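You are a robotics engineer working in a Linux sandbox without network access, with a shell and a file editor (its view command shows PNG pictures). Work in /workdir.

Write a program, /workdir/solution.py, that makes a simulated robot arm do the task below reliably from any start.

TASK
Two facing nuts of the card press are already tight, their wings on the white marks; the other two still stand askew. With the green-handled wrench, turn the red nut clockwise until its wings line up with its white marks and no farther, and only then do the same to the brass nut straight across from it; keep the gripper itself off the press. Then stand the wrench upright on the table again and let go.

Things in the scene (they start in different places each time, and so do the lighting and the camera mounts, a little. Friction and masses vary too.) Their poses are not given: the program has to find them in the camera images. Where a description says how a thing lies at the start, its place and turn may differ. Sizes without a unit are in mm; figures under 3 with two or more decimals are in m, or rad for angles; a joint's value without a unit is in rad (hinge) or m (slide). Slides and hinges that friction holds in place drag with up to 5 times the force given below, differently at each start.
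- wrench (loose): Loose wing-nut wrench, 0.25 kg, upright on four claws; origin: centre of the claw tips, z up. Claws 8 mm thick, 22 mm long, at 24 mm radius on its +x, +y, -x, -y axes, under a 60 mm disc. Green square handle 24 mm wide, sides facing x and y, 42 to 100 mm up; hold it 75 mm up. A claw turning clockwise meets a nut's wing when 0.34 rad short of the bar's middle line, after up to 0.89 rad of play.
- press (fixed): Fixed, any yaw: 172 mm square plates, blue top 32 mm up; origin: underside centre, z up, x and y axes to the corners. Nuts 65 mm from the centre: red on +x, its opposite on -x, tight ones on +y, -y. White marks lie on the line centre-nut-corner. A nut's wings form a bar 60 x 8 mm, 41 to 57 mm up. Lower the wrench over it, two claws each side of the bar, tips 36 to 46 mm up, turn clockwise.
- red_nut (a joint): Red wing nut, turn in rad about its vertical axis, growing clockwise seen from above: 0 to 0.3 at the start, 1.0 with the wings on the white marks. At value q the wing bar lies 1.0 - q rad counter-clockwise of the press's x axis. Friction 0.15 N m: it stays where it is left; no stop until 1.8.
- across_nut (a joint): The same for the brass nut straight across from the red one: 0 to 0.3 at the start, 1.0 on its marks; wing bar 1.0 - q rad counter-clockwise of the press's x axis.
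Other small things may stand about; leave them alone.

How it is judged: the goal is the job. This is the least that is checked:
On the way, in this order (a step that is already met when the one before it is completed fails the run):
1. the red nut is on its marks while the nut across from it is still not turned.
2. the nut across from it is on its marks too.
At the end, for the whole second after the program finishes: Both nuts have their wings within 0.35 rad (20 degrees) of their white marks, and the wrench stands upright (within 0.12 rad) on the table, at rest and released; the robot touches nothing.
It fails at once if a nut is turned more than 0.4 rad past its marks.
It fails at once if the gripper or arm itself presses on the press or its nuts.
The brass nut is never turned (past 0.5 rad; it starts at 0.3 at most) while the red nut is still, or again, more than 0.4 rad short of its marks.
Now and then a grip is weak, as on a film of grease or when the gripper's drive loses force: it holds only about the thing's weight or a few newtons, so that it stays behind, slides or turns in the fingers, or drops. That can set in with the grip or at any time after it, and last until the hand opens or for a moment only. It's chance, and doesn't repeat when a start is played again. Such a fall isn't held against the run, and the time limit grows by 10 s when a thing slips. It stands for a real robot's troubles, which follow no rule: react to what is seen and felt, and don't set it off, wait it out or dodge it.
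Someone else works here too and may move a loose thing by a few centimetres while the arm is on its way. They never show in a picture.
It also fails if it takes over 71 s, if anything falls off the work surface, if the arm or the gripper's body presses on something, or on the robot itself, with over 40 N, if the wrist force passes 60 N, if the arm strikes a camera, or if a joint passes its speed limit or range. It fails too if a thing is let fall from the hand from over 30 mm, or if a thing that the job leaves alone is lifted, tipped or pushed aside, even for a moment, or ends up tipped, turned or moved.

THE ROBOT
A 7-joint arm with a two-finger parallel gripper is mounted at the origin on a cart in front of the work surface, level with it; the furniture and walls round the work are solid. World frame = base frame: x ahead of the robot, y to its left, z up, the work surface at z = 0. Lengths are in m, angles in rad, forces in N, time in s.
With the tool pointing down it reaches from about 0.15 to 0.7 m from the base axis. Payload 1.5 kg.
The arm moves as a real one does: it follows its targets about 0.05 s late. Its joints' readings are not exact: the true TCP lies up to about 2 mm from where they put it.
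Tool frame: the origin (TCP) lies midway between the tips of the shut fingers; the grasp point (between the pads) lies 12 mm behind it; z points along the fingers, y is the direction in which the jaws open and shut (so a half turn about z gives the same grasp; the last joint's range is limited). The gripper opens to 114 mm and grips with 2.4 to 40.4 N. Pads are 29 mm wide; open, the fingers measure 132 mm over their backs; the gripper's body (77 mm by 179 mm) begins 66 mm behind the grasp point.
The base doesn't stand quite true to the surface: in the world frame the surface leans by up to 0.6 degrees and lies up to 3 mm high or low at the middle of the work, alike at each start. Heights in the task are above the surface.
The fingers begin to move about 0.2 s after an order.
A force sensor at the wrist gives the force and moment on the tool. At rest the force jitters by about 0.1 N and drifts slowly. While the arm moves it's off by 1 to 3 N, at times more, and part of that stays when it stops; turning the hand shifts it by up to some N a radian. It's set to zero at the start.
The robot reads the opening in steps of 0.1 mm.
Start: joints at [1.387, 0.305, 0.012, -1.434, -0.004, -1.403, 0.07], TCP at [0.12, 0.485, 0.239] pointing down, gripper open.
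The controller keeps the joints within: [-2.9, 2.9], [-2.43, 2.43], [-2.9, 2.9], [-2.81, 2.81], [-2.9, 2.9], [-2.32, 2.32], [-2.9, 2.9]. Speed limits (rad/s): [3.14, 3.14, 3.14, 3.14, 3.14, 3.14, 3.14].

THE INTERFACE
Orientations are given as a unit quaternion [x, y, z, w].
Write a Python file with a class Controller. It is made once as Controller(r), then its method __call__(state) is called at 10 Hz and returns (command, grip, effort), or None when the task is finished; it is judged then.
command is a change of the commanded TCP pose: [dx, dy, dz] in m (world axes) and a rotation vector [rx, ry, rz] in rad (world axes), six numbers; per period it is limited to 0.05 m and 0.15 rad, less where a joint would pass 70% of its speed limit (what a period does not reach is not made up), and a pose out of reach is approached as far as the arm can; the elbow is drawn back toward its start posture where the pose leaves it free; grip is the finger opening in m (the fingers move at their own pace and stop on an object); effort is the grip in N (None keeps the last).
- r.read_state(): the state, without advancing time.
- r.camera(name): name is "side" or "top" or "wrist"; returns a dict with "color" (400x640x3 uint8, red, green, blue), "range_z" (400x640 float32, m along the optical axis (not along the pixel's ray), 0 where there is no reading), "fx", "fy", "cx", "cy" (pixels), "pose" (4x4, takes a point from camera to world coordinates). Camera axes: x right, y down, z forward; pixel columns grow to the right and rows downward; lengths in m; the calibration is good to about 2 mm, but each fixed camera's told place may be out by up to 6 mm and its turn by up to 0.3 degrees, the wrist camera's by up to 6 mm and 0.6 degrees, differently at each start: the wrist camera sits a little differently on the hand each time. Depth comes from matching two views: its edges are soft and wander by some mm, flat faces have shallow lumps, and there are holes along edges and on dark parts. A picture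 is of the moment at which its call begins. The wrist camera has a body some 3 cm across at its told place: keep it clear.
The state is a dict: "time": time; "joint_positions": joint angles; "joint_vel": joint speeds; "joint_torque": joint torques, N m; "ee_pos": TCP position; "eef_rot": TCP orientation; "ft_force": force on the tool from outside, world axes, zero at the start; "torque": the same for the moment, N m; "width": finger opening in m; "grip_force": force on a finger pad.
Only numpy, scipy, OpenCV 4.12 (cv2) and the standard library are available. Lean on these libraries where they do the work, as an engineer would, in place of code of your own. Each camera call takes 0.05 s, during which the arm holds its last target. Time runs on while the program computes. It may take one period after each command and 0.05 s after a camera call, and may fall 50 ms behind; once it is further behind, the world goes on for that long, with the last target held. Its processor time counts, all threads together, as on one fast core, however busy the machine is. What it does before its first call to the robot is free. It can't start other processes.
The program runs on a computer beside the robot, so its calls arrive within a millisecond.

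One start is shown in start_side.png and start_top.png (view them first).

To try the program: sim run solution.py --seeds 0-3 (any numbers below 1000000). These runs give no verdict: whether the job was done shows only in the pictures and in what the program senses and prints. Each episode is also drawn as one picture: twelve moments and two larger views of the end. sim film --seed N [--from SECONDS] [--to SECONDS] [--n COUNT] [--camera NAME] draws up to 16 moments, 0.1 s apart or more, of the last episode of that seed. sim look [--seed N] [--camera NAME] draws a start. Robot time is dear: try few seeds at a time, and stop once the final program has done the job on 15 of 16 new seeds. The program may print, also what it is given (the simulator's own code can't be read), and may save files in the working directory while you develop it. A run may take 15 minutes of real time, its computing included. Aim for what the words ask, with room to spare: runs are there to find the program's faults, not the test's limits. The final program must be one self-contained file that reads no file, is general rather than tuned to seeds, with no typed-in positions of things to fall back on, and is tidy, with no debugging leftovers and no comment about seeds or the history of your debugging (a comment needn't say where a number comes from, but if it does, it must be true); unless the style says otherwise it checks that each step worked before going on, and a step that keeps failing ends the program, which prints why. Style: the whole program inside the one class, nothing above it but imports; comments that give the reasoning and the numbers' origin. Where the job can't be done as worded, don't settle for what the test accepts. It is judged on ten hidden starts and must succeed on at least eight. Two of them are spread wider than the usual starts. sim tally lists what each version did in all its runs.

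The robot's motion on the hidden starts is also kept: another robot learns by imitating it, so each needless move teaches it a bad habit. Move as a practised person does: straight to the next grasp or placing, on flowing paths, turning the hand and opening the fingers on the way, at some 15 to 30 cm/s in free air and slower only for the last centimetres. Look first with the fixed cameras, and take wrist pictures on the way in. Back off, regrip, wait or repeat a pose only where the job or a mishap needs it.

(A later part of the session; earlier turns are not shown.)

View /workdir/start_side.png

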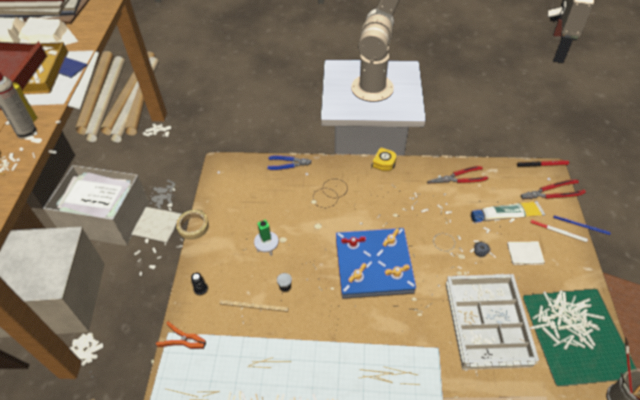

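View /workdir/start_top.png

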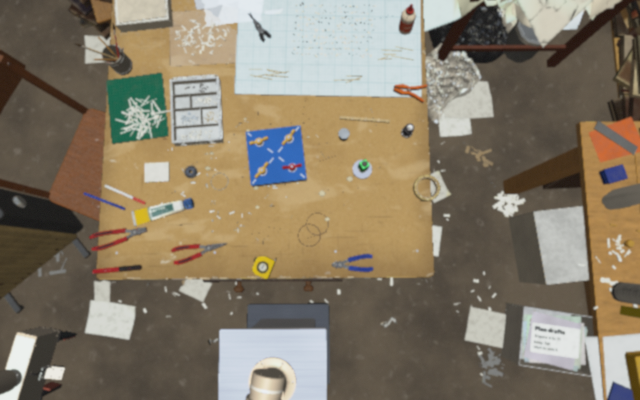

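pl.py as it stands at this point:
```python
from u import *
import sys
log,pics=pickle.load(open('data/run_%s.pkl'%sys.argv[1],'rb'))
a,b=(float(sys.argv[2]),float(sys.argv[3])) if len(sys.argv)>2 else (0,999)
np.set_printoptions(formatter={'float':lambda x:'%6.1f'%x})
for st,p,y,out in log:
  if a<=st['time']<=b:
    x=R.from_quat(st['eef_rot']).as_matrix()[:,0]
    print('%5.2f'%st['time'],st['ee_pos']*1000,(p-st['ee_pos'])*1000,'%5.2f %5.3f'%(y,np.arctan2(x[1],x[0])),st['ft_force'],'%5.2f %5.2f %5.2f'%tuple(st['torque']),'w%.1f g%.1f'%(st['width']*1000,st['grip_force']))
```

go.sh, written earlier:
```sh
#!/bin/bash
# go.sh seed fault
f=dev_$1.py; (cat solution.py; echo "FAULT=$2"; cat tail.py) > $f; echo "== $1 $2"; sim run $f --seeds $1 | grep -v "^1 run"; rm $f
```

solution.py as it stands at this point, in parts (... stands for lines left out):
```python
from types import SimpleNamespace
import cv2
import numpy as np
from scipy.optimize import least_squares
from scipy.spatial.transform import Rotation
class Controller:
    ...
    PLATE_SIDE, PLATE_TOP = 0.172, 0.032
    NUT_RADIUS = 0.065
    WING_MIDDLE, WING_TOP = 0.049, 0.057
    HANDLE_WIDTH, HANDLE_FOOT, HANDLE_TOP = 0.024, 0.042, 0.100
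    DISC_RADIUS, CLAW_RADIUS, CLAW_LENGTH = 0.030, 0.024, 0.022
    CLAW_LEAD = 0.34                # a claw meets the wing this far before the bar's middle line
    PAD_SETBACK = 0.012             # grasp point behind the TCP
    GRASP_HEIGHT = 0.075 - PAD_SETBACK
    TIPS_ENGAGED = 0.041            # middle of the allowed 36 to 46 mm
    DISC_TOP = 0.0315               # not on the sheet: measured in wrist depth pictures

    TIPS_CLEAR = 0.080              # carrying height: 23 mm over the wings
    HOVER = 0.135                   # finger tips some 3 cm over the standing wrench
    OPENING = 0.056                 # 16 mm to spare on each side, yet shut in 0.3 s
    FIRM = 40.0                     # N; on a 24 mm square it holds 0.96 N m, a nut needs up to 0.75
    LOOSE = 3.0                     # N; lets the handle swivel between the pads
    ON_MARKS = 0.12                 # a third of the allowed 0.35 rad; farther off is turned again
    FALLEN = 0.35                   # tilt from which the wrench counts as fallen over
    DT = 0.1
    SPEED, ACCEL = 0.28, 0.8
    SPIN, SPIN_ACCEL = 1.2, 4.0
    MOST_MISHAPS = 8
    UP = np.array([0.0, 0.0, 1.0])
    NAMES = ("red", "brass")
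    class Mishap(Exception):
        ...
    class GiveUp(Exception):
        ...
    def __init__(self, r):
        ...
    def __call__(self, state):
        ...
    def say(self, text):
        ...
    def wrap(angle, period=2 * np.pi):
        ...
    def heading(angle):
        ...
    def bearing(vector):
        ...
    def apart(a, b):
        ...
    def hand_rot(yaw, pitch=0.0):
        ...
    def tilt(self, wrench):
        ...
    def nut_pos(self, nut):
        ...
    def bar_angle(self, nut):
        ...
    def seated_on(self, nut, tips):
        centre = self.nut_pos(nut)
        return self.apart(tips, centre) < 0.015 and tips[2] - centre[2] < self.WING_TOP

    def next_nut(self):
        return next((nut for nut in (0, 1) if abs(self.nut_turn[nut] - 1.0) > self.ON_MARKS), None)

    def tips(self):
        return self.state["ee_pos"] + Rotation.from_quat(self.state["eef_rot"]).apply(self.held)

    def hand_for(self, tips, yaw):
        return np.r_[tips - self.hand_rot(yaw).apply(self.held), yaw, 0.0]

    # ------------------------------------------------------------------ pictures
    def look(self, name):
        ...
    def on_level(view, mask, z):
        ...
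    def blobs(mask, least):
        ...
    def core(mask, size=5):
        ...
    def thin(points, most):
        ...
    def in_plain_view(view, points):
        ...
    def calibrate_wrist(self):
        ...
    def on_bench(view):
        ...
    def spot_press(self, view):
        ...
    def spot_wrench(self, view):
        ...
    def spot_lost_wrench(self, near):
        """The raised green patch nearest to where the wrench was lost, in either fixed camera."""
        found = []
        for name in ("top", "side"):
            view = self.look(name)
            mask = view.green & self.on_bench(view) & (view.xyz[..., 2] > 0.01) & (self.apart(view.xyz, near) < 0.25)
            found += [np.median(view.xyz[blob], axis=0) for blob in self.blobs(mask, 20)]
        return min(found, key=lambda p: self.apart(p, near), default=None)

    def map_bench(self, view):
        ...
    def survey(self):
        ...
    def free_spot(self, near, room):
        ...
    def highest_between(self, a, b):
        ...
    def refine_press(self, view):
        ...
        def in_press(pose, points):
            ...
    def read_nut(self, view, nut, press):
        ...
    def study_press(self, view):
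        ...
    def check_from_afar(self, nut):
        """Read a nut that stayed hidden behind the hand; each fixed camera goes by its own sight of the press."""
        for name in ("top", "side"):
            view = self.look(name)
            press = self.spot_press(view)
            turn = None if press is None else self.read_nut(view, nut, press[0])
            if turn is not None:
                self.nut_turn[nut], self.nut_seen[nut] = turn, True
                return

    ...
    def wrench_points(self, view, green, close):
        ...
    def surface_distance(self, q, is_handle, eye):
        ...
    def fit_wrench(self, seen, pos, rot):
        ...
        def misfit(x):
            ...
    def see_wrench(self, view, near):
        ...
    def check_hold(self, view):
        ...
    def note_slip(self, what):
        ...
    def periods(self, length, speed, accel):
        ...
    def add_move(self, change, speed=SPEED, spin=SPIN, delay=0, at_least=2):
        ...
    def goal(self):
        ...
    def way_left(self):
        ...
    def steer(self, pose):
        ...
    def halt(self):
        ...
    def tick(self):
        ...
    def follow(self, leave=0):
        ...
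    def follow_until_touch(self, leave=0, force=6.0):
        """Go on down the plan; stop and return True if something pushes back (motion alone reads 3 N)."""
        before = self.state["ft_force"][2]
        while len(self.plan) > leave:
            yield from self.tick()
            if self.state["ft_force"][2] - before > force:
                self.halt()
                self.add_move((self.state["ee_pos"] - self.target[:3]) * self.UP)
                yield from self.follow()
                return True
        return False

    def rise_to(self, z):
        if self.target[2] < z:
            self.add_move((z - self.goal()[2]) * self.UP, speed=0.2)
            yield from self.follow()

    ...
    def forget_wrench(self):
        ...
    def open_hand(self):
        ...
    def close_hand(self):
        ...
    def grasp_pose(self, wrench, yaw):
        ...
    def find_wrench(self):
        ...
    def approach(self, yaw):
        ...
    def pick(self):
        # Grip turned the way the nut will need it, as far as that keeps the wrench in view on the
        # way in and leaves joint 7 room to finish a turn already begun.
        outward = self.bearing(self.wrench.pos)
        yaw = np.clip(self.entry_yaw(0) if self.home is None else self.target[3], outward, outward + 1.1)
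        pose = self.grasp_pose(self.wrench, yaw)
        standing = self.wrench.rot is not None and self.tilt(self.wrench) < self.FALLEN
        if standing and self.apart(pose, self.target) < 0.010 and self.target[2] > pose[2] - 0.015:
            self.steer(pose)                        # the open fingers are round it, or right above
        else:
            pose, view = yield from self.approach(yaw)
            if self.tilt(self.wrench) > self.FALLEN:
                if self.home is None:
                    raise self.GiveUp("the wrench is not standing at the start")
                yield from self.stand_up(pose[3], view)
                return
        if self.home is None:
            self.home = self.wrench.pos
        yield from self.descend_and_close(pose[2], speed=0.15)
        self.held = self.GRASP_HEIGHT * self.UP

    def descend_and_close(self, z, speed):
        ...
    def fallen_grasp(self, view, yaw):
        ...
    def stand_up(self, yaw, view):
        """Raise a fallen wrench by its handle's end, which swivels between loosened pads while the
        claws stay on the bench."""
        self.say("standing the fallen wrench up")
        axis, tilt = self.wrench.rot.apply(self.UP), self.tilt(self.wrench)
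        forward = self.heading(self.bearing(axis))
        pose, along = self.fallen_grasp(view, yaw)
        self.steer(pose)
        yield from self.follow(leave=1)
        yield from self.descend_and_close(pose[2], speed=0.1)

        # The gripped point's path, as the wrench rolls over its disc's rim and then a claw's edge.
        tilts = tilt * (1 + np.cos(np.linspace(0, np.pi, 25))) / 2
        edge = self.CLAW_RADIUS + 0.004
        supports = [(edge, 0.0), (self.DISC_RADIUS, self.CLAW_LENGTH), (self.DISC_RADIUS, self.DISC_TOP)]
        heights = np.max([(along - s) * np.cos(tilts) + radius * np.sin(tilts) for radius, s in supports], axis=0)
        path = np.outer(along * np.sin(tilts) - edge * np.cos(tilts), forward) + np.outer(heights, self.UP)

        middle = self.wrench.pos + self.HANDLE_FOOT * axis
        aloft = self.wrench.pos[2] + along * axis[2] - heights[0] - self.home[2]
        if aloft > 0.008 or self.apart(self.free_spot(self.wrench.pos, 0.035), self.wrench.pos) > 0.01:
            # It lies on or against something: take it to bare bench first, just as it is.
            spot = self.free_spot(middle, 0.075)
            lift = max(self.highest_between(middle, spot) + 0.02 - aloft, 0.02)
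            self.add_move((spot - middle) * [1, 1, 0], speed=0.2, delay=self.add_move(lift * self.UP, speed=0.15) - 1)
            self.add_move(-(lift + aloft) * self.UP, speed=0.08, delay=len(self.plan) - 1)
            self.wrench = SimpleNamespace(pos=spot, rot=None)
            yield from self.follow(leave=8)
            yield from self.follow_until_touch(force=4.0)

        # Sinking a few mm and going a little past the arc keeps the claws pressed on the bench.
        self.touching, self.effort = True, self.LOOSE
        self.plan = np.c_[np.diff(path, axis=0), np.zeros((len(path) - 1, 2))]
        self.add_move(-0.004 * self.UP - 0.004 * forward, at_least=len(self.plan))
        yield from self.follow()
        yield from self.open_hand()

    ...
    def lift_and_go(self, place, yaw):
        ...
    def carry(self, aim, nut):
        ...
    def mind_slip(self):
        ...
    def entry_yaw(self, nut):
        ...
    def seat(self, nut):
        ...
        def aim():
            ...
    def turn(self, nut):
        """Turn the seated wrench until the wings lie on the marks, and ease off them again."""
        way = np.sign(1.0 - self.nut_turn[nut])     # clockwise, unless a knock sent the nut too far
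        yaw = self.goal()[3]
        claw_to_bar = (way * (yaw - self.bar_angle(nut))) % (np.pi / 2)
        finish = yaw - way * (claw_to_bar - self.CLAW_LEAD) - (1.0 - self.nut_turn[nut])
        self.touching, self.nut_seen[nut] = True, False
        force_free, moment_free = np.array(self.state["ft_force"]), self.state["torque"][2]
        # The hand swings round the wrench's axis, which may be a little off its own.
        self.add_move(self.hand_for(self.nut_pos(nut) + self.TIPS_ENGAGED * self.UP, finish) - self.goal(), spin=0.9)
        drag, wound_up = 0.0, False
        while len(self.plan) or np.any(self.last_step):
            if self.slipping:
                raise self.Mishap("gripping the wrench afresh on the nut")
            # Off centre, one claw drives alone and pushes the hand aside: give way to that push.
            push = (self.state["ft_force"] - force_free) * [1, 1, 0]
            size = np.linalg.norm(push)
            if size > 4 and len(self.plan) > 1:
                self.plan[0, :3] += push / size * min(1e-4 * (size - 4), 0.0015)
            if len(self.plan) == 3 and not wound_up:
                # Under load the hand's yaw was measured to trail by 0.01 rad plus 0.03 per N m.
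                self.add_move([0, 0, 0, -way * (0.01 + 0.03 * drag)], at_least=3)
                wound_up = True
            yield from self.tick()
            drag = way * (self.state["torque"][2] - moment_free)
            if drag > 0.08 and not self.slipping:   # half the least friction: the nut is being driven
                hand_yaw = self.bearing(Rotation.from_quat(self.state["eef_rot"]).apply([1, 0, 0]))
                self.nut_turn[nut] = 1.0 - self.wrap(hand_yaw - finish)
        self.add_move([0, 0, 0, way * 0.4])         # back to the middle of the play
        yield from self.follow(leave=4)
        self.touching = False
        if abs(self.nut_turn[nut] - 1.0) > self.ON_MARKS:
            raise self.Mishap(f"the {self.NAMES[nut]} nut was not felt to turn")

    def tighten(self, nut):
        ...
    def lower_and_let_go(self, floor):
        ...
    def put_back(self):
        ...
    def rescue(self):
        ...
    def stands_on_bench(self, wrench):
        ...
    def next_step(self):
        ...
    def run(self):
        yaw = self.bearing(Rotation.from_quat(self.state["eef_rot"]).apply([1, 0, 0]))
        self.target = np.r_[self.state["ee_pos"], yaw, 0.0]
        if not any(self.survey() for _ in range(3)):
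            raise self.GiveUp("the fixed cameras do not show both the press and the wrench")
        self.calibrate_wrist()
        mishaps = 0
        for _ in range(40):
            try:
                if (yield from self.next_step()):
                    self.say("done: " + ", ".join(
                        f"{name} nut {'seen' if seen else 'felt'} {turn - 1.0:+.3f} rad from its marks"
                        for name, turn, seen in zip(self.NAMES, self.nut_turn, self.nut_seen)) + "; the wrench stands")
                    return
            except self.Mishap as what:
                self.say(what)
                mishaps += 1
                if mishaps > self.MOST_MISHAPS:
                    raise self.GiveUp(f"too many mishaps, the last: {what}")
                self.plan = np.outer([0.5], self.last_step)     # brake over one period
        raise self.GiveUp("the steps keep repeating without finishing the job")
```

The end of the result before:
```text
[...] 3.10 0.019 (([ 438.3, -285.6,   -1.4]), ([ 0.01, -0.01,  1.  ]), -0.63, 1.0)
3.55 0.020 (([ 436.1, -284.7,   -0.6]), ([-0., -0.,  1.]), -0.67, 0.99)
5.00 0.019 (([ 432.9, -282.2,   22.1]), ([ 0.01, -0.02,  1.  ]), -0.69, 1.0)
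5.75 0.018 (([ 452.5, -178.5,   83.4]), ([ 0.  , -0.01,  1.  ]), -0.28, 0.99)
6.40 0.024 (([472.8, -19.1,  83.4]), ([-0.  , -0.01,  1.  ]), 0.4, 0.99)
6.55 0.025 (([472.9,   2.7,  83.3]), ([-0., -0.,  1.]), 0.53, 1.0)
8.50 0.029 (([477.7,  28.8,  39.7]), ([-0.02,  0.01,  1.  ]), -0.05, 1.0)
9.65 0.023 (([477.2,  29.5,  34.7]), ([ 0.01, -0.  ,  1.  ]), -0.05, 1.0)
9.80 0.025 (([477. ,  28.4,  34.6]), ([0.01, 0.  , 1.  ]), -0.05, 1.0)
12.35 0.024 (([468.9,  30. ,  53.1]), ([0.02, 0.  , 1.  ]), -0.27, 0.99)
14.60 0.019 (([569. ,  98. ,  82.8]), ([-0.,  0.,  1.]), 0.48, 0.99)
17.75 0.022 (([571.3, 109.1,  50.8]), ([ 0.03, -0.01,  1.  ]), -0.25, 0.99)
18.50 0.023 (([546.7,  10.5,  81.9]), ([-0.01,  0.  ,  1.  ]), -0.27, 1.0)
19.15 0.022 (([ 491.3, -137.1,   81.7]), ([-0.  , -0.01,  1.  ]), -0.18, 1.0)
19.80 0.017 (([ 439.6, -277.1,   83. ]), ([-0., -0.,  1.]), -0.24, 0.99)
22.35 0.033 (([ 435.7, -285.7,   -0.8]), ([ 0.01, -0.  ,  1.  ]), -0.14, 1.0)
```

```bash
cd /workdir; python - <<'E'
s=open('solution.py').read()
s=s.replace('''        for name in ("top", "side"):
            view = self.look(name)
            press =''','''        for name in ("side", "top"):
            view = self.look(name)
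            press =''')
open('solution.py','w').write(s)
E
./go.sh 0 '("weak","0.5<q[0]<0.8",99)'; ./go.sh 7 '("drop","T>0.8",.4)'
```

```text
== 0 ("weak","0.5<q[0]<0.8",99)
seed 0: ran (21.8 s)
  peaks (forces smoothed over 0.04 s; joint_speed as a share of its limit): {'wrist_N': 7.46, 'joint_speed': 0.95}
  printed:
    FAULT weak 8.25 [0.559 0.05  0.04 ]
    [ 8.3 s] the handle is turning in the fingers
    [ 8.3 s] gripping the wrench afresh on the nut
    [20.4 s] done: red nut seen +0.012 rad from its marks, brass nut seen +0.012 rad from its marks; the wrench stands
    LOG 35821_1667
seed 0 drawn, picture: /workdir/pics/film_25_0.png
== 7 ("drop","T>0.8",.4)
seed 7: ran (33.68 s, 0.08 s of it while the program computed)
  peaks (forces smoothed over 0.04 s; joint_speed as a share of its limit): {'wrist_N': 7.49, 'joint_speed': 0.51}
  printed:
    FAULT drop 6.35 [ 0.531 -0.305  0.079]
    [ 6.5 s] the grip has gone weak
    [ 6.5 s] setting the wrench down to grip it afresh
    [ 7.2 s] the wrench left the fingers
    [ 9.5 s] standing the fallen wrench up
    [32.2 s] done: red nut seen -0.015 rad from its marks, brass nut seen -0.027 rad from its marks; the wrench stands
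    LOG 35875_1693
seed 7 drawn, picture: /workdir/pics/film_26_7.png
```

```bash
cd /workdir; sim film --seed 7 --from 9 --to 17 --n 16 --camera wrist; python pl.py 35875_1693 9.3 17.5 | cut -c1-140
```

```text
picture: /workdir/pics/part_0_7.png
 9.30 [ 544.2 -211.3  173.4] [   5.8   38.5   -2.0]  1.17 1.012 [  -0.3   -0.9   -0.5] -0.06  0.01  0.01 w56.0 g0.0
 9.40 [ 549.4 -184.4  173.5] [   3.0   28.2   -2.0]  1.24 1.118 [  -0.5   -0.2   -0.3] -0.04  0.01  0.00 w56.0 g0.0
 9.50 [ 554.0 -160.2  173.6] [   1.2   17.0   -2.1]  1.28 1.219 [   0.1    0.2    0.2]  0.09 -0.02  0.04 w56.0 g0.0
 9.65 [ 554.5 -150.4  173.5] [   4.8   19.9   -2.1]  1.29 1.265 [  -0.0    0.8    0.2]  0.07 -0.01  0.01 w56.0 g0.0
 9.75 [ 554.3 -142.7  173.5] [   7.7   20.4   -2.0]  1.29 1.280 [  -0.9   -1.8   -0.2] -0.15  0.16 -0.01 w56.0 g0.0
 9.85 [ 561.7 -124.4  173.2] [   1.0    4.7   -5.6]  1.29 1.289 [   1.4   -0.5   -0.4] -0.11 -0.07 -0.00 w56.0 g0.0
 9.95 [ 562.0 -116.2  173.0] [   0.7   -3.6  -15.3]  1.29 1.297 [  -0.9    0.6    0.5]  0.09  0.12 -0.01 w56.0 g0.0
10.05 [ 566.8 -117.7  167.7] [  -4.1   -2.1  -19.7]  1.29 1.291 [   1.2    0.6   -0.3]  0.03 -0.11  0.00 w56.0 g0.0
10.15 [ 563.1 -120.2  155.7] [  -0.4    0.4  -17.5]  1.29 1.286 [  -0.3   -0.5   -0.5]  0.00  0.01  0.00 w56.0 g0.0
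10.25 [ 563.1 -122.4  144.6] [  -0.4    2.7  -16.3]  1.29 1.281 [   0.0    0.4   -0.3] -0.00  0.00 -0.00 w56.0 g0.0
10.35 [ 563.7 -123.8  134.2] [  -0.9    4.0  -15.7]  1.29 1.279 [  -0.6   -0.1   -1.0] -0.02  0.02 -0.01 w56.0 g0.0
10.45 [ 563.5 -122.5  123.9] [  -0.8    2.7  -15.3]  1.29 1.281 [   0.5   -0.2    0.1] -0.00  0.00 -0.01 w56.0 g0.0
10.55 [ 563.5 -121.4  113.9] [  -0.7    1.7  -15.1]  1.29 1.283 [  -0.2   -0.5    1.2]  0.00  0.01 -0.00 w56.0 g0.0
10.65 [ 563.5 -120.6  104.1] [  -0.8    0.8  -15.0]  1.29 1.285 [  -0.6    0.6    1.1] -0.01  0.01  0.02 w56.0 g0.0
10.75 [ 563.5 -119.8   94.2] [  -0.8    0.1  -15.0]  1.29 1.286 [  -0.6   -0.1   -0.0]  0.00  0.01  0.01 w56.0 g0.0
10.85 [ 563.6 -119.2   84.4] [  -0.9   -0.5  -15.0]  1.29 1.287 [  -0.5    0.6    0.7]  0.02 -0.00  0.01 w56.0 g0.0
10.95 [ 563.4 -120.0   74.6] [  -0.7    0.2  -15.0]  1.29 1.286 [   0.4   -0.3   -0.8] -0.02  0.01 -0.00 w56.0 g0.0
11.05 [ 563.2 -120.6   64.8] [  -0.5    0.8  -15.0]  1.29 1.285 [  -0.0    0.7    0.1]  0.00 -0.00  0.00 w56.0 g0.0
11.15 [ 563.1 -120.9   55.0] [  -0.4    1.1  -15.0]  1.29 1.284 [  -0.5    0.1   -0.7] -0.00  0.01  0.01 w56.0 g0.0
11.25 [ 563.1 -121.1   45.1] [  -0.4    1.3  -15.0]  1.29 1.284 [  -0.9   -0.3    0.6]  0.01  0.00 -0.01 w56.0 g0.0
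11.35 [ 563.1 -121.2   35.3] [  -0.3    1.4  -15.0]  1.29 1.284 [   0.0    0.1    0.3]  0.01  0.01  0.01 w56.0 g0.0
11.45 [ 563.1 -121.2   25.5] [  -0.3    1.4  -15.0]  1.29 1.284 [  -0.0   -0.2    0.3]  0.01  0.01 -0.01 w56.0 g0.0
11.55 [ 563.1 -121.2   15.7] [  -0.3    1.4   -9.1]  1.29 1.284 [  -0.5   -0.4    0.4] -0.01  0.01  0.01 w56.0 g0.0
11.65 [ 562.0 -120.9    8.5] [   0.8    1.2   -1.9]  1.29 1.284 [   0.0    0.4   -0.2]  0.01  0.02 -0.00 w56.0 g0.0
11.75 [ 561.6 -120.9    6.9] [   1.1    1.1   -0.3]  1.29 1.284 [  -0.3   -0.3    0.0] -0.02  0.01 -0.01 w49.1 g0.0
11.85 [ 562.5 -120.7    7.0] [   0.2    1.0   -0.4]  1.29 1.285 [   0.0    0.1   -0.4] -0.00  0.00  0.01 w38.2 g0.0
11.95 [ 563.0 -120.4    7.0] [  -0.3    0.7   -0.4]  1.29 1.286 [   0.0    0.1   -0.1] -0.00  0.01  0.01 w27.0 g0.0
12.05 [ 563.1 -120.3    7.0] [  -0.4    0.5   -0.0]  1.29 1.285 [   0.0   -0.1   -0.0] -0.02 -0.00  0.00 w23.9 g40.0
12.15 [ 563.1 -120.3    7.0] [  -0.5    0.2    1.3]  1.29 1.286 [   0.1   -0.2   -0.4] -0.03  0.00 -0.01 w24.0 g3.0
12.25 [ 562.8 -120.2    7.1] [  -0.3   -0.4    3.3]  1.29 1.291 [   0.9   -0.1   -0.4] -0.01 -0.13  0.03 w24.0 g3.0
12.35 [ 561.4 -120.1    7.3] [   0.8   -1.5    5.9]  1.29 1.288 [  -0.0   -0.1   -2.1]  0.05 -0.02 -0.01 w24.0 g3.0
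12.45 [ 560.7 -120.5    8.2] [   1.0   -2.6    8.5]  1.29 1.288 [  -0.1   -0.2   -2.3]  0.07 -0.05  0.01 w24.0 g3.0
12.55 [ 560.7 -121.3   11.8] [   0.4   -3.9    9.1]  1.29 1.288 [  -0.3    0.0   -2.8]  0.08  0.01  0.01 w24.0 g3.0
12.65 [ 561.1 -123.3   17.1] [  -0.9   -5.1    9.6]  1.29 1.280 [  -0.1    0.8   -2.4]  0.07  0.01 -0.03 w24.0 g3.0
12.75 [ 560.6 -126.3   23.2] [  -1.6   -6.1   11.1]  1.29 1.283 [   0.1    0.1   -2.3]  0.07 -0.01 -0.01 w24.0 g3.0
12.85 [ 559.7 -130.3   30.6] [  -2.2   -7.4   11.4]  1.29 1.284 [  -0.5    0.7   -2.9]  0.06  0.00  0.01 w24.0 g3.0
12.95 [ 558.3 -135.2   39.0] [  -2.7   -8.8   10.6]  1.29 1.285 [  -0.7    0.6   -1.9]  0.10 -0.01  0.00 w24.0 g3.0
13.05 [ 556.7 -141.3   47.0] [  -3.2  -10.1    9.6]  1.29 1.285 [  -0.3    0.1   -2.6]  0.11 -0.01 -0.00 w24.0 g3.0
13.15 [ 554.8 -148.4   54.3] [  -3.7  -11.3    8.4]  1.29 1.285 [  -0.4    0.6   -2.3]  0.09 -0.01 -0.00 w24.0 g3.0
13.25 [ 552.6 -156.5   60.9] [  -4.1  -12.2    7.0]  1.29 1.286 [   0.1    0.9   -2.3]  0.07 -0.01  0.00 w24.0 g3.0
13.35 [ 550.2 -165.3   66.5] [  -4.4  -12.7    5.3]  1.29 1.286 [   0.9   -0.6   -1.8]  0.06 -0.02  0.00 w24.0 g3.0
13.45 [ 547.6 -174.5   71.0] [  -4.6  -12.8    3.6]  1.29 1.286 [   0.8    0.0   -2.1]  0.09 -0.01  0.01 w24.0 g3.0
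13.55 [ 544.8 -184.0   74.2] [  -4.5  -12.5    2.0]  1.29 1.286 [  -0.0   -0.5   -2.9]  0.08 -0.03  0.00 w24.0 g3.0
13.65 [ 542.1 -193.3   76.2] [  -4.3  -11.8    0.5]  1.29 1.286 [  -0.5   -0.7   -2.7]  0.07 -0.01  0.00 w24.0 g3.0
13.75 [ 539.5 -202.2   77.4] [  -3.9  -10.8   -0.9]  1.29 1.286 [   0.4   -0.5   -2.7]  0.03 -0.00 -0.00 w24.0 g3.0
13.85 [ 537.1 -210.5   78.3] [  -3.5   -9.3   -2.6]  1.29 1.285 [   0.0    0.2   -3.4]  0.04 -0.01 -0.01 w24.0 g3.0
13.95 [ 535.0 -218.3   79.0] [  -3.1   -7.3   -4.5]  1.29 1.285 [  -0.4   -0.1   -3.3]  0.03 -0.01 -0.01 w24.0 g3.0
14.05 [ 532.8 -225.5   78.7] [  -2.2   -4.7   -5.5]  1.29 1.283 [  -0.4   -0.6   -2.8]  0.01 -0.00  0.01 w24.0 g3.0
14.15 [ 530.9 -231.1   77.3] [  -1.3   -2.4   -5.1]  1.29 1.282 [  -0.3   -0.1    0.8]  0.09 -0.03 -0.00 w24.0 g3.0
14.25 [ 531.2 -232.9   77.0] [  -2.2   -2.6   -5.5]  1.29 1.285 [  -1.1    0.9    5.1]  0.31  0.19 -0.00 w24.1 g3.0
14.35 [ 532.7 -233.3   76.3] [  -3.9   -2.8   -5.0]  1.29 1.290 [   0.1    1.3    5.9]  0.35  0.06  0.01 w24.5 g3.0
14.45 [ 532.3 -234.8   75.9] [  -3.5   -1.3   -4.6]  1.29 1.290 [  -0.2    1.3    5.8]  0.30  0.08 -0.00 w24.5 g3.0
14.55 [ 532.4 -234.9   75.9] [  -3.6   -1.2   -4.6]  1.29 1.290 [  -0.2    1.4    6.1]  0.32  0.09  0.00 w24.5 g3.0
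14.65 [ 532.4 -234.9   75.9] [  -3.6   -1.2   -4.6]  1.29 1.290 [  -0.4    1.3    6.1]  0.32  0.11  0.00 w24.5 g3.0
14.75 [ 532.5 -236.1   74.2] [  -3.7   -0.0   -2.9]  1.29 1.290 [  -0.2   -0.2   -0.2] -0.03  0.01  0.01 w31.5 g0.0
14.85 [ 532.3 -236.7   73.5] [  -3.5    0.6   -2.2]  1.29 1.289 [   0.2   -0.4   -0.1] -0.03  0.01 -0.00 w42.2 g0.1
15.00 [ 532.4 -237.4   72.7] [  -3.6    1.2   -1.4]  1.29 1.288 [  -0.0    0.0    0.1]  0.01 -0.05  0.02 w54.9 g0.2
15.15 [ 530.3 -237.2   71.9] [  -1.5    1.1   -0.6]  1.29 1.289 [   0.6   -0.0   -0.1] -0.04 -0.09 -0.02 w56.0 g0.2
15.30 [ 527.8 -236.4   71.2] [   1.0    0.3    0.1]  1.29 1.291 [   0.3   -0.1    0.2]  0.00  0.01 -0.01 w56.0 g0.0
15.45 [ 527.8 -236.4   71.1] [   1.0    0.3    3.7]  1.29 1.287 [  -0.0    0.1   -0.1] -0.01 -0.00  0.00 w56.0 g0.0
15.60 [ 527.4 -236.3   71.2] [   1.4    0.2   14.3]  1.29 1.286 [   0.5   -0.5    0.0] -0.06 -0.14  0.01 w56.0 g0.4
15.70 [ 524.5 -234.9   74.7] [   4.4   -1.2   28.5]  1.29 1.284 [   0.8    0.3   -2.2]  0.06 -0.05  0.00 w56.0 g0.2
15.80 [ 525.4 -235.7   89.5] [   3.4   -0.4   31.5]  1.29 1.284 [   1.7   -0.7   -1.0] -0.00 -0.07  0.01 w56.0 g0.1
15.90 [ 525.7 -236.4  108.5] [   3.1    0.3   23.2]  1.29 1.283 [   0.0    0.5    0.1] -0.01 -0.00  0.01 w56.0 g0.0
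16.00 [ 526.5 -236.7  123.6] [   2.5    0.3   11.6]  1.27 1.283 [  -1.1    0.9    0.8] -0.02 -0.04  0.01 w56.0 g0.0
16.10 [ 526.8 -236.6  131.6] [   2.6   -0.6    3.6]  1.22 1.273 [  -0.5    0.2    0.5]  0.03 -0.00 -0.01 w56.0 g0.0
16.20 [ 528.0 -237.1  133.9] [   2.2   -1.5    1.3]  1.13 1.237 [   0.2   -0.2   -1.0] -0.02 -0.00  0.01 w56.0 g0.0
16.30 [ 529.0 -237.9  136.5] [   2.1   -2.4   -1.2]  1.02 1.165 [  -0.0   -0.1    0.1] -0.00  0.02  0.00 w56.0 g0.0
16.40 [ 530.4 -239.3  138.0] [   1.6   -2.6   -2.7]  0.91 1.068 [  -0.1   -0.5    0.1]  0.00  0.01  0.00 w56.0 g0.0
16.55 [ 530.6 -240.8  137.9] [   2.0   -2.9   -2.6]  0.79 0.952 [   1.1    0.4    0.0]  0.00 -0.00 -0.00 w56.0 g0.0
16.65 [ 530.9 -242.1  137.2] [   2.3   -3.3   -2.0]  0.68 0.844 [   0.2    0.7    0.5]  0.00 -0.00 -0.02 w56.0 g0.0
16.75 [ 532.0 -244.0  136.7] [   1.8   -3.2   -1.5]  0.56 0.732 [   0.6    0.1   -1.0]  0.00  0.00  0.01 w56.0 g0.0
16.85 [ 532.9 -246.0  136.3] [   1.3   -3.1   -1.1]  0.44 0.617 [   0.2   -0.3   -0.1] -0.02  0.00  0.01 w56.0 g0.0
16.95 [ 533.8 -247.9  136.1] [   1.0   -3.0   -0.9]  0.32 0.501 [   0.1    0.3    0.6] -0.01  0.00  0.01 w56.0 g0.0
17.05 [ 534.5 -249.8  135.9] [   0.7   -2.7   -4.4]  0.23 0.384 [   0.0    0.5   -0.2] -0.01 -0.02 -0.00 w56.0 g0.0
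17.15 [ 535.3 -251.7  134.1] [   0.1   -1.6  -13.9]  0.17 0.278 [  -0.4   -0.4    1.0] -0.01  0.01  0.00 w56.0 g0.0
17.25 [ 536.7 -253.3  128.2] [  -1.2   -0.3  -22.1]  0.15 0.202 [   0.4   -0.7    1.4] -0.01  0.01  0.02 w56.0 g0.0
17.35 [ 538.9 -254.8  115.7] [  -3.4    1.1  -23.6]  0.15 0.165 [   0.9   -0.3    0.5] -0.02 -0.03 -0.01 w56.0 g0.0
17.45 [ 538.0 -254.7  101.3] [  -2.5    1.1  -23.4]  0.15 0.155 [  -0.2   -1.0   -0.3] -0.03  0.02  0.01 w56.0 g0.0
```

View /workdir/pics/part_0_7.png

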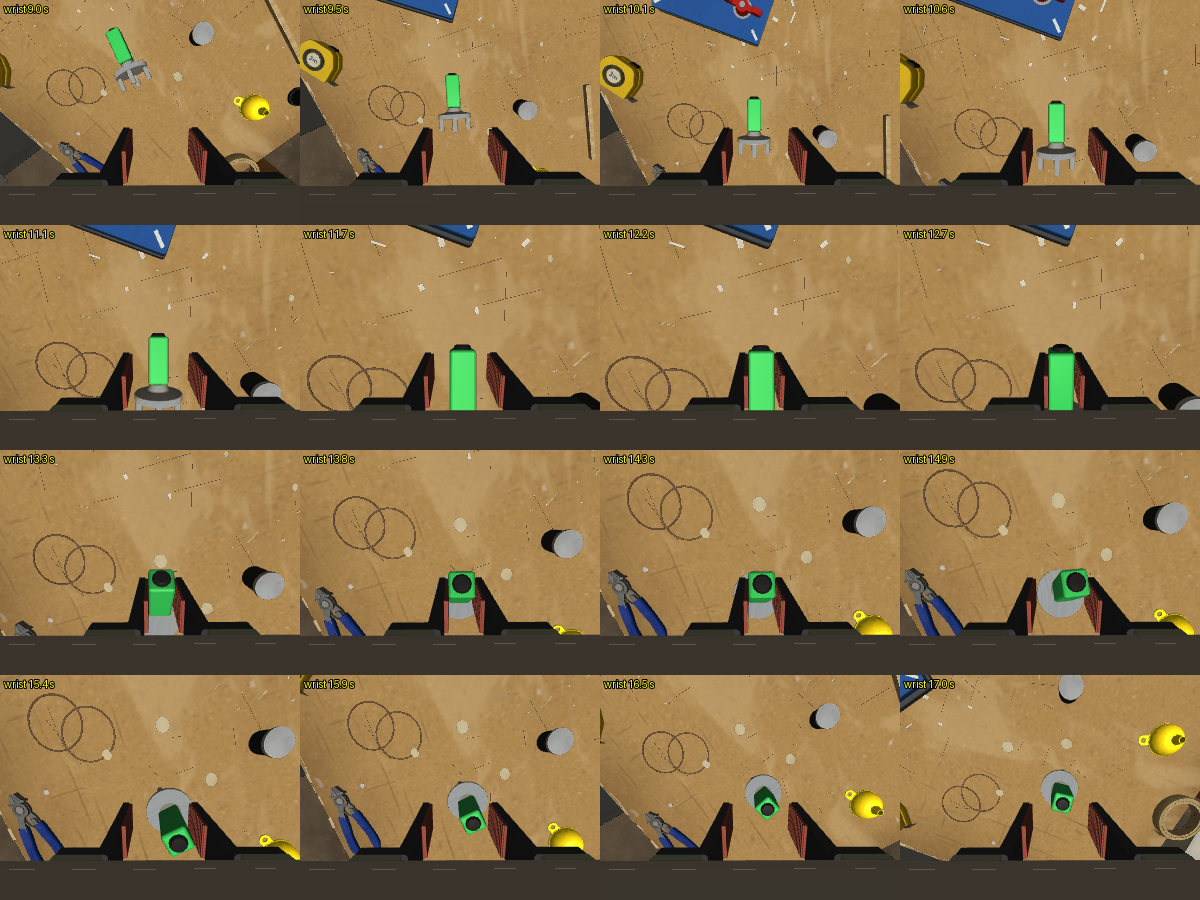

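```bash
cd /workdir; cat > ed.py <<'E'
s=open('solution.py').read()
def rep(a,b):
    global s
    assert s.count(a)==1,(s.count(a),a)
    s=s.replace(a,b)
def between(a,b,new):
    global s
    i=s.index(a);j=s.index(b,i);s=s[:i]+new+s[j:]
def save(): open('solution.py','w').write(s)
E
python - <<'E'
from ed import *
rep("LOOSE = 3.0  ","LOOSE = 2.5  ")
between("        # Sinking a few mm","        yield from self.follow()\n        yield from self.open_hand()",'''        # Its own weight swings it most of the way. For the rest the hand sinks below the arc and goes
        # a little past it, so that the claws catch on the bench and end flat on it.
        self.touching, self.effort = True, self.LOOSE
        self.plan = np.c_[np.diff(path, axis=0), np.zeros((len(path) - 1, 2))]
        self.add_move(-0.014 * self.UP - 0.008 * forward, delay=8, at_least=len(self.plan) - 8)
''')
between("        yaw = self.goal()[3]\n        claw_to_bar","        self.add_move([0, 0, 0, way * 0.4])",'''        claw_to_bar = (way * (self.target[3] - self.bar_angle(nut))) % (np.pi / 2)
        finish = self.target[3] - way * (claw_to_bar - self.CLAW_LEAD) - (1.0 - self.nut_turn[nut])
        self.touching, self.nut_seen[nut] = True, False
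        force_free, moment_free = np.array(self.state["ft_force"]), self.state["torque"][2]
        tips = self.nut_pos(nut) + self.TIPS_ENGAGED * self.UP
        most = np.array([0.002, 0.002, 0.002, np.inf, 0.03])    # a period's share of any straightening
        drag, pace = 0.0, np.inf
        while pace > 0.002:
            if self.slipping:
                raise self.Mishap("gripping the wrench afresh on the nut")
            # Under load the hand's yaw trails its target, by a measured 0.03 rad per N m.
            left = max(way * (self.target[3] - finish) + 0.03 * drag, 0.0)
            # If the grip gives way, the strained joint 7 springs on at some 3 rad/s per N m.
            # A stiff nut is turned more slowly, so that the sum stays under the speed limit.
            spin = np.clip(1.5 - 1.5 * drag, 0.35, 0.9)
            pace = min(abs(self.last_step[3]) + self.SPIN_ACCEL * self.DT ** 2, spin * self.DT, 0.6 * left + 0.01, left)
            # Off centre, one claw drives alone and pushes the hand aside: give way to that push.
            push = (self.state["ft_force"] - force_free) * [1, 1, 0]
            size = np.linalg.norm(push)
            if size > 4:
                tips = tips + push / size * min(1e-4 * (size - 4), 0.0015)
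            self.plan = np.clip([self.hand_for(tips, self.target[3] - way * pace) - self.target], -most, most)
            yield from self.tick()
            drag = max(way * (self.state["torque"][2] - moment_free), 0.0)
            if drag > 0.08 and not self.slipping:   # half the least friction: the nut is being driven
                self.nut_turn[nut] = 1.0 - self.wrap(self.felt_yaw() - finish)
''')
rep('''        yaw = self.bearing(Rotation.from_quat(self.state["eef_rot"]).apply([1, 0, 0]))
        self.target = np.r_[self.state["ee_pos"], yaw, 0.0]
''','''        self.target = np.r_[self.state["ee_pos"], self.felt_yaw(), 0.0]
''')
rep('''    def tips(self):
''','''    def felt_yaw(self):
        return self.bearing(Rotation.from_quat(self.state["eef_rot"]).apply([1, 0, 0]))

    def tips(self):
''')
rep('''        yaw = np.clip(self.entry_yaw(0) if self.home is None else self.target[3], outward, outward + 1.1)
''','''        if self.home is None:
            yaw = np.clip(self.entry_yaw(0), outward, outward + 1.1)
        else:
            yaw = np.clip(self.target[3], outward - 0.1, outward + 1.2)
''')
save()
E
./go.sh 0 '("weak","0.5<q[0]<0.8",99)' & ./go.sh 7 '("drop","T>0.8",.4)' > o7 & ./go.sh 3 '("drop","q[0]>.9 and dp<.045",.4)' > o3 & ./go.sh 5 '("drop","q[1]>.95",99)' > o5; wait; cat o7 o3 o5
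```

```text
== 0 ("weak","0.5<q[0]<0.8",99)
seed 0: ran (24.25 s)
  peaks (forces smoothed over 0.04 s; joint_speed as a share of its limit): {'wrist_N': 7.69, 'joint_speed': 0.85}
  printed:
    FAULT weak 8.35 [0.559 0.05  0.039]
    [ 8.4 s] the handle is turning in the fingers
    [ 8.4 s] gripping the wrench afresh on the nut
    [10.7 s] the grip has gone weak
    [10.7 s] gripping the wrench afresh on the nut
    [22.9 s] done: red nut seen +0.002 rad from its marks, brass nut seen -0.002 rad from its marks; the wrench stands
    LOG 35821_1798
seed 0 drawn, picture: /workdir/pics/film_30_0.png
== 7 ("drop","T>0.8",.4)
seed 7: ran (37.25 s, 0.05 s of it while the program computed)
  peaks (forces smoothed over 0.04 s; joint_speed as a share of its limit): {'wrist_N': 7.49, 'joint_speed': 0.5}
  printed:
    FAULT drop 6.35 [ 0.531 -0.305  0.079]
    [ 6.5 s] the grip has gone weak
    [ 6.5 s] setting the wrench down to grip it afresh
    [ 7.2 s] the wrench left the fingers
    [ 9.5 s] standing the fallen wrench up
    [15.8 s] standing the fallen wrench up
    [35.9 s] done: red nut seen -0.011 rad from its marks, brass nut seen -0.027 rad from its marks; the wrench stands
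    LOG 35875_1794
seed 7 drawn, picture: /workdir/pics/film_28_7.png
== 3 ("drop","q[0]>.9 and dp<.045",.4)
seed 3: ran (16.53 s, 0.08 s of it while the program computed)
  peaks (forces smoothed over 0.04 s; joint_speed as a share of its limit): {'wrist_N': 7.94, 'joint_speed': 0.41}; upsets: ['wrench was moved 25 mm at 2.7 s']
  printed:
    FAULT drop 12.15 [0.592 0.049 0.084]
    [12.2 s] the grip has gone weak
    [12.9 s] the wrench left the fingers
    [15.1 s] standing the fallen wrench up
    [15.1 s] stopping: the fallen wrench cannot be gripped without touching something else
    LOG 35940_1790
seed 3 drawn, picture: /workdir/pics/film_29_3.png
== 5 ("drop","q[1]>.95",99)
seed 5: ran (25.1 s)
  peaks (forces smoothed over 0.04 s; joint_speed as a share of its limit): {'wrist_N': 7.59, 'joint_speed': 0.73}
  printed:
    FAULT drop 14.55 [0.663 0.046 0.043]
    [14.7 s] the grip has gone weak
    [14.7 s] gripping the wrench afresh on the nut
    [23.8 s] done: red nut seen -0.026 rad from its marks, brass nut seen -0.069 rad from its marks; the wrench stands
    LOG 33313_1795
seed 5 drawn, picture: /workdir/pics/film_27_5.png
```

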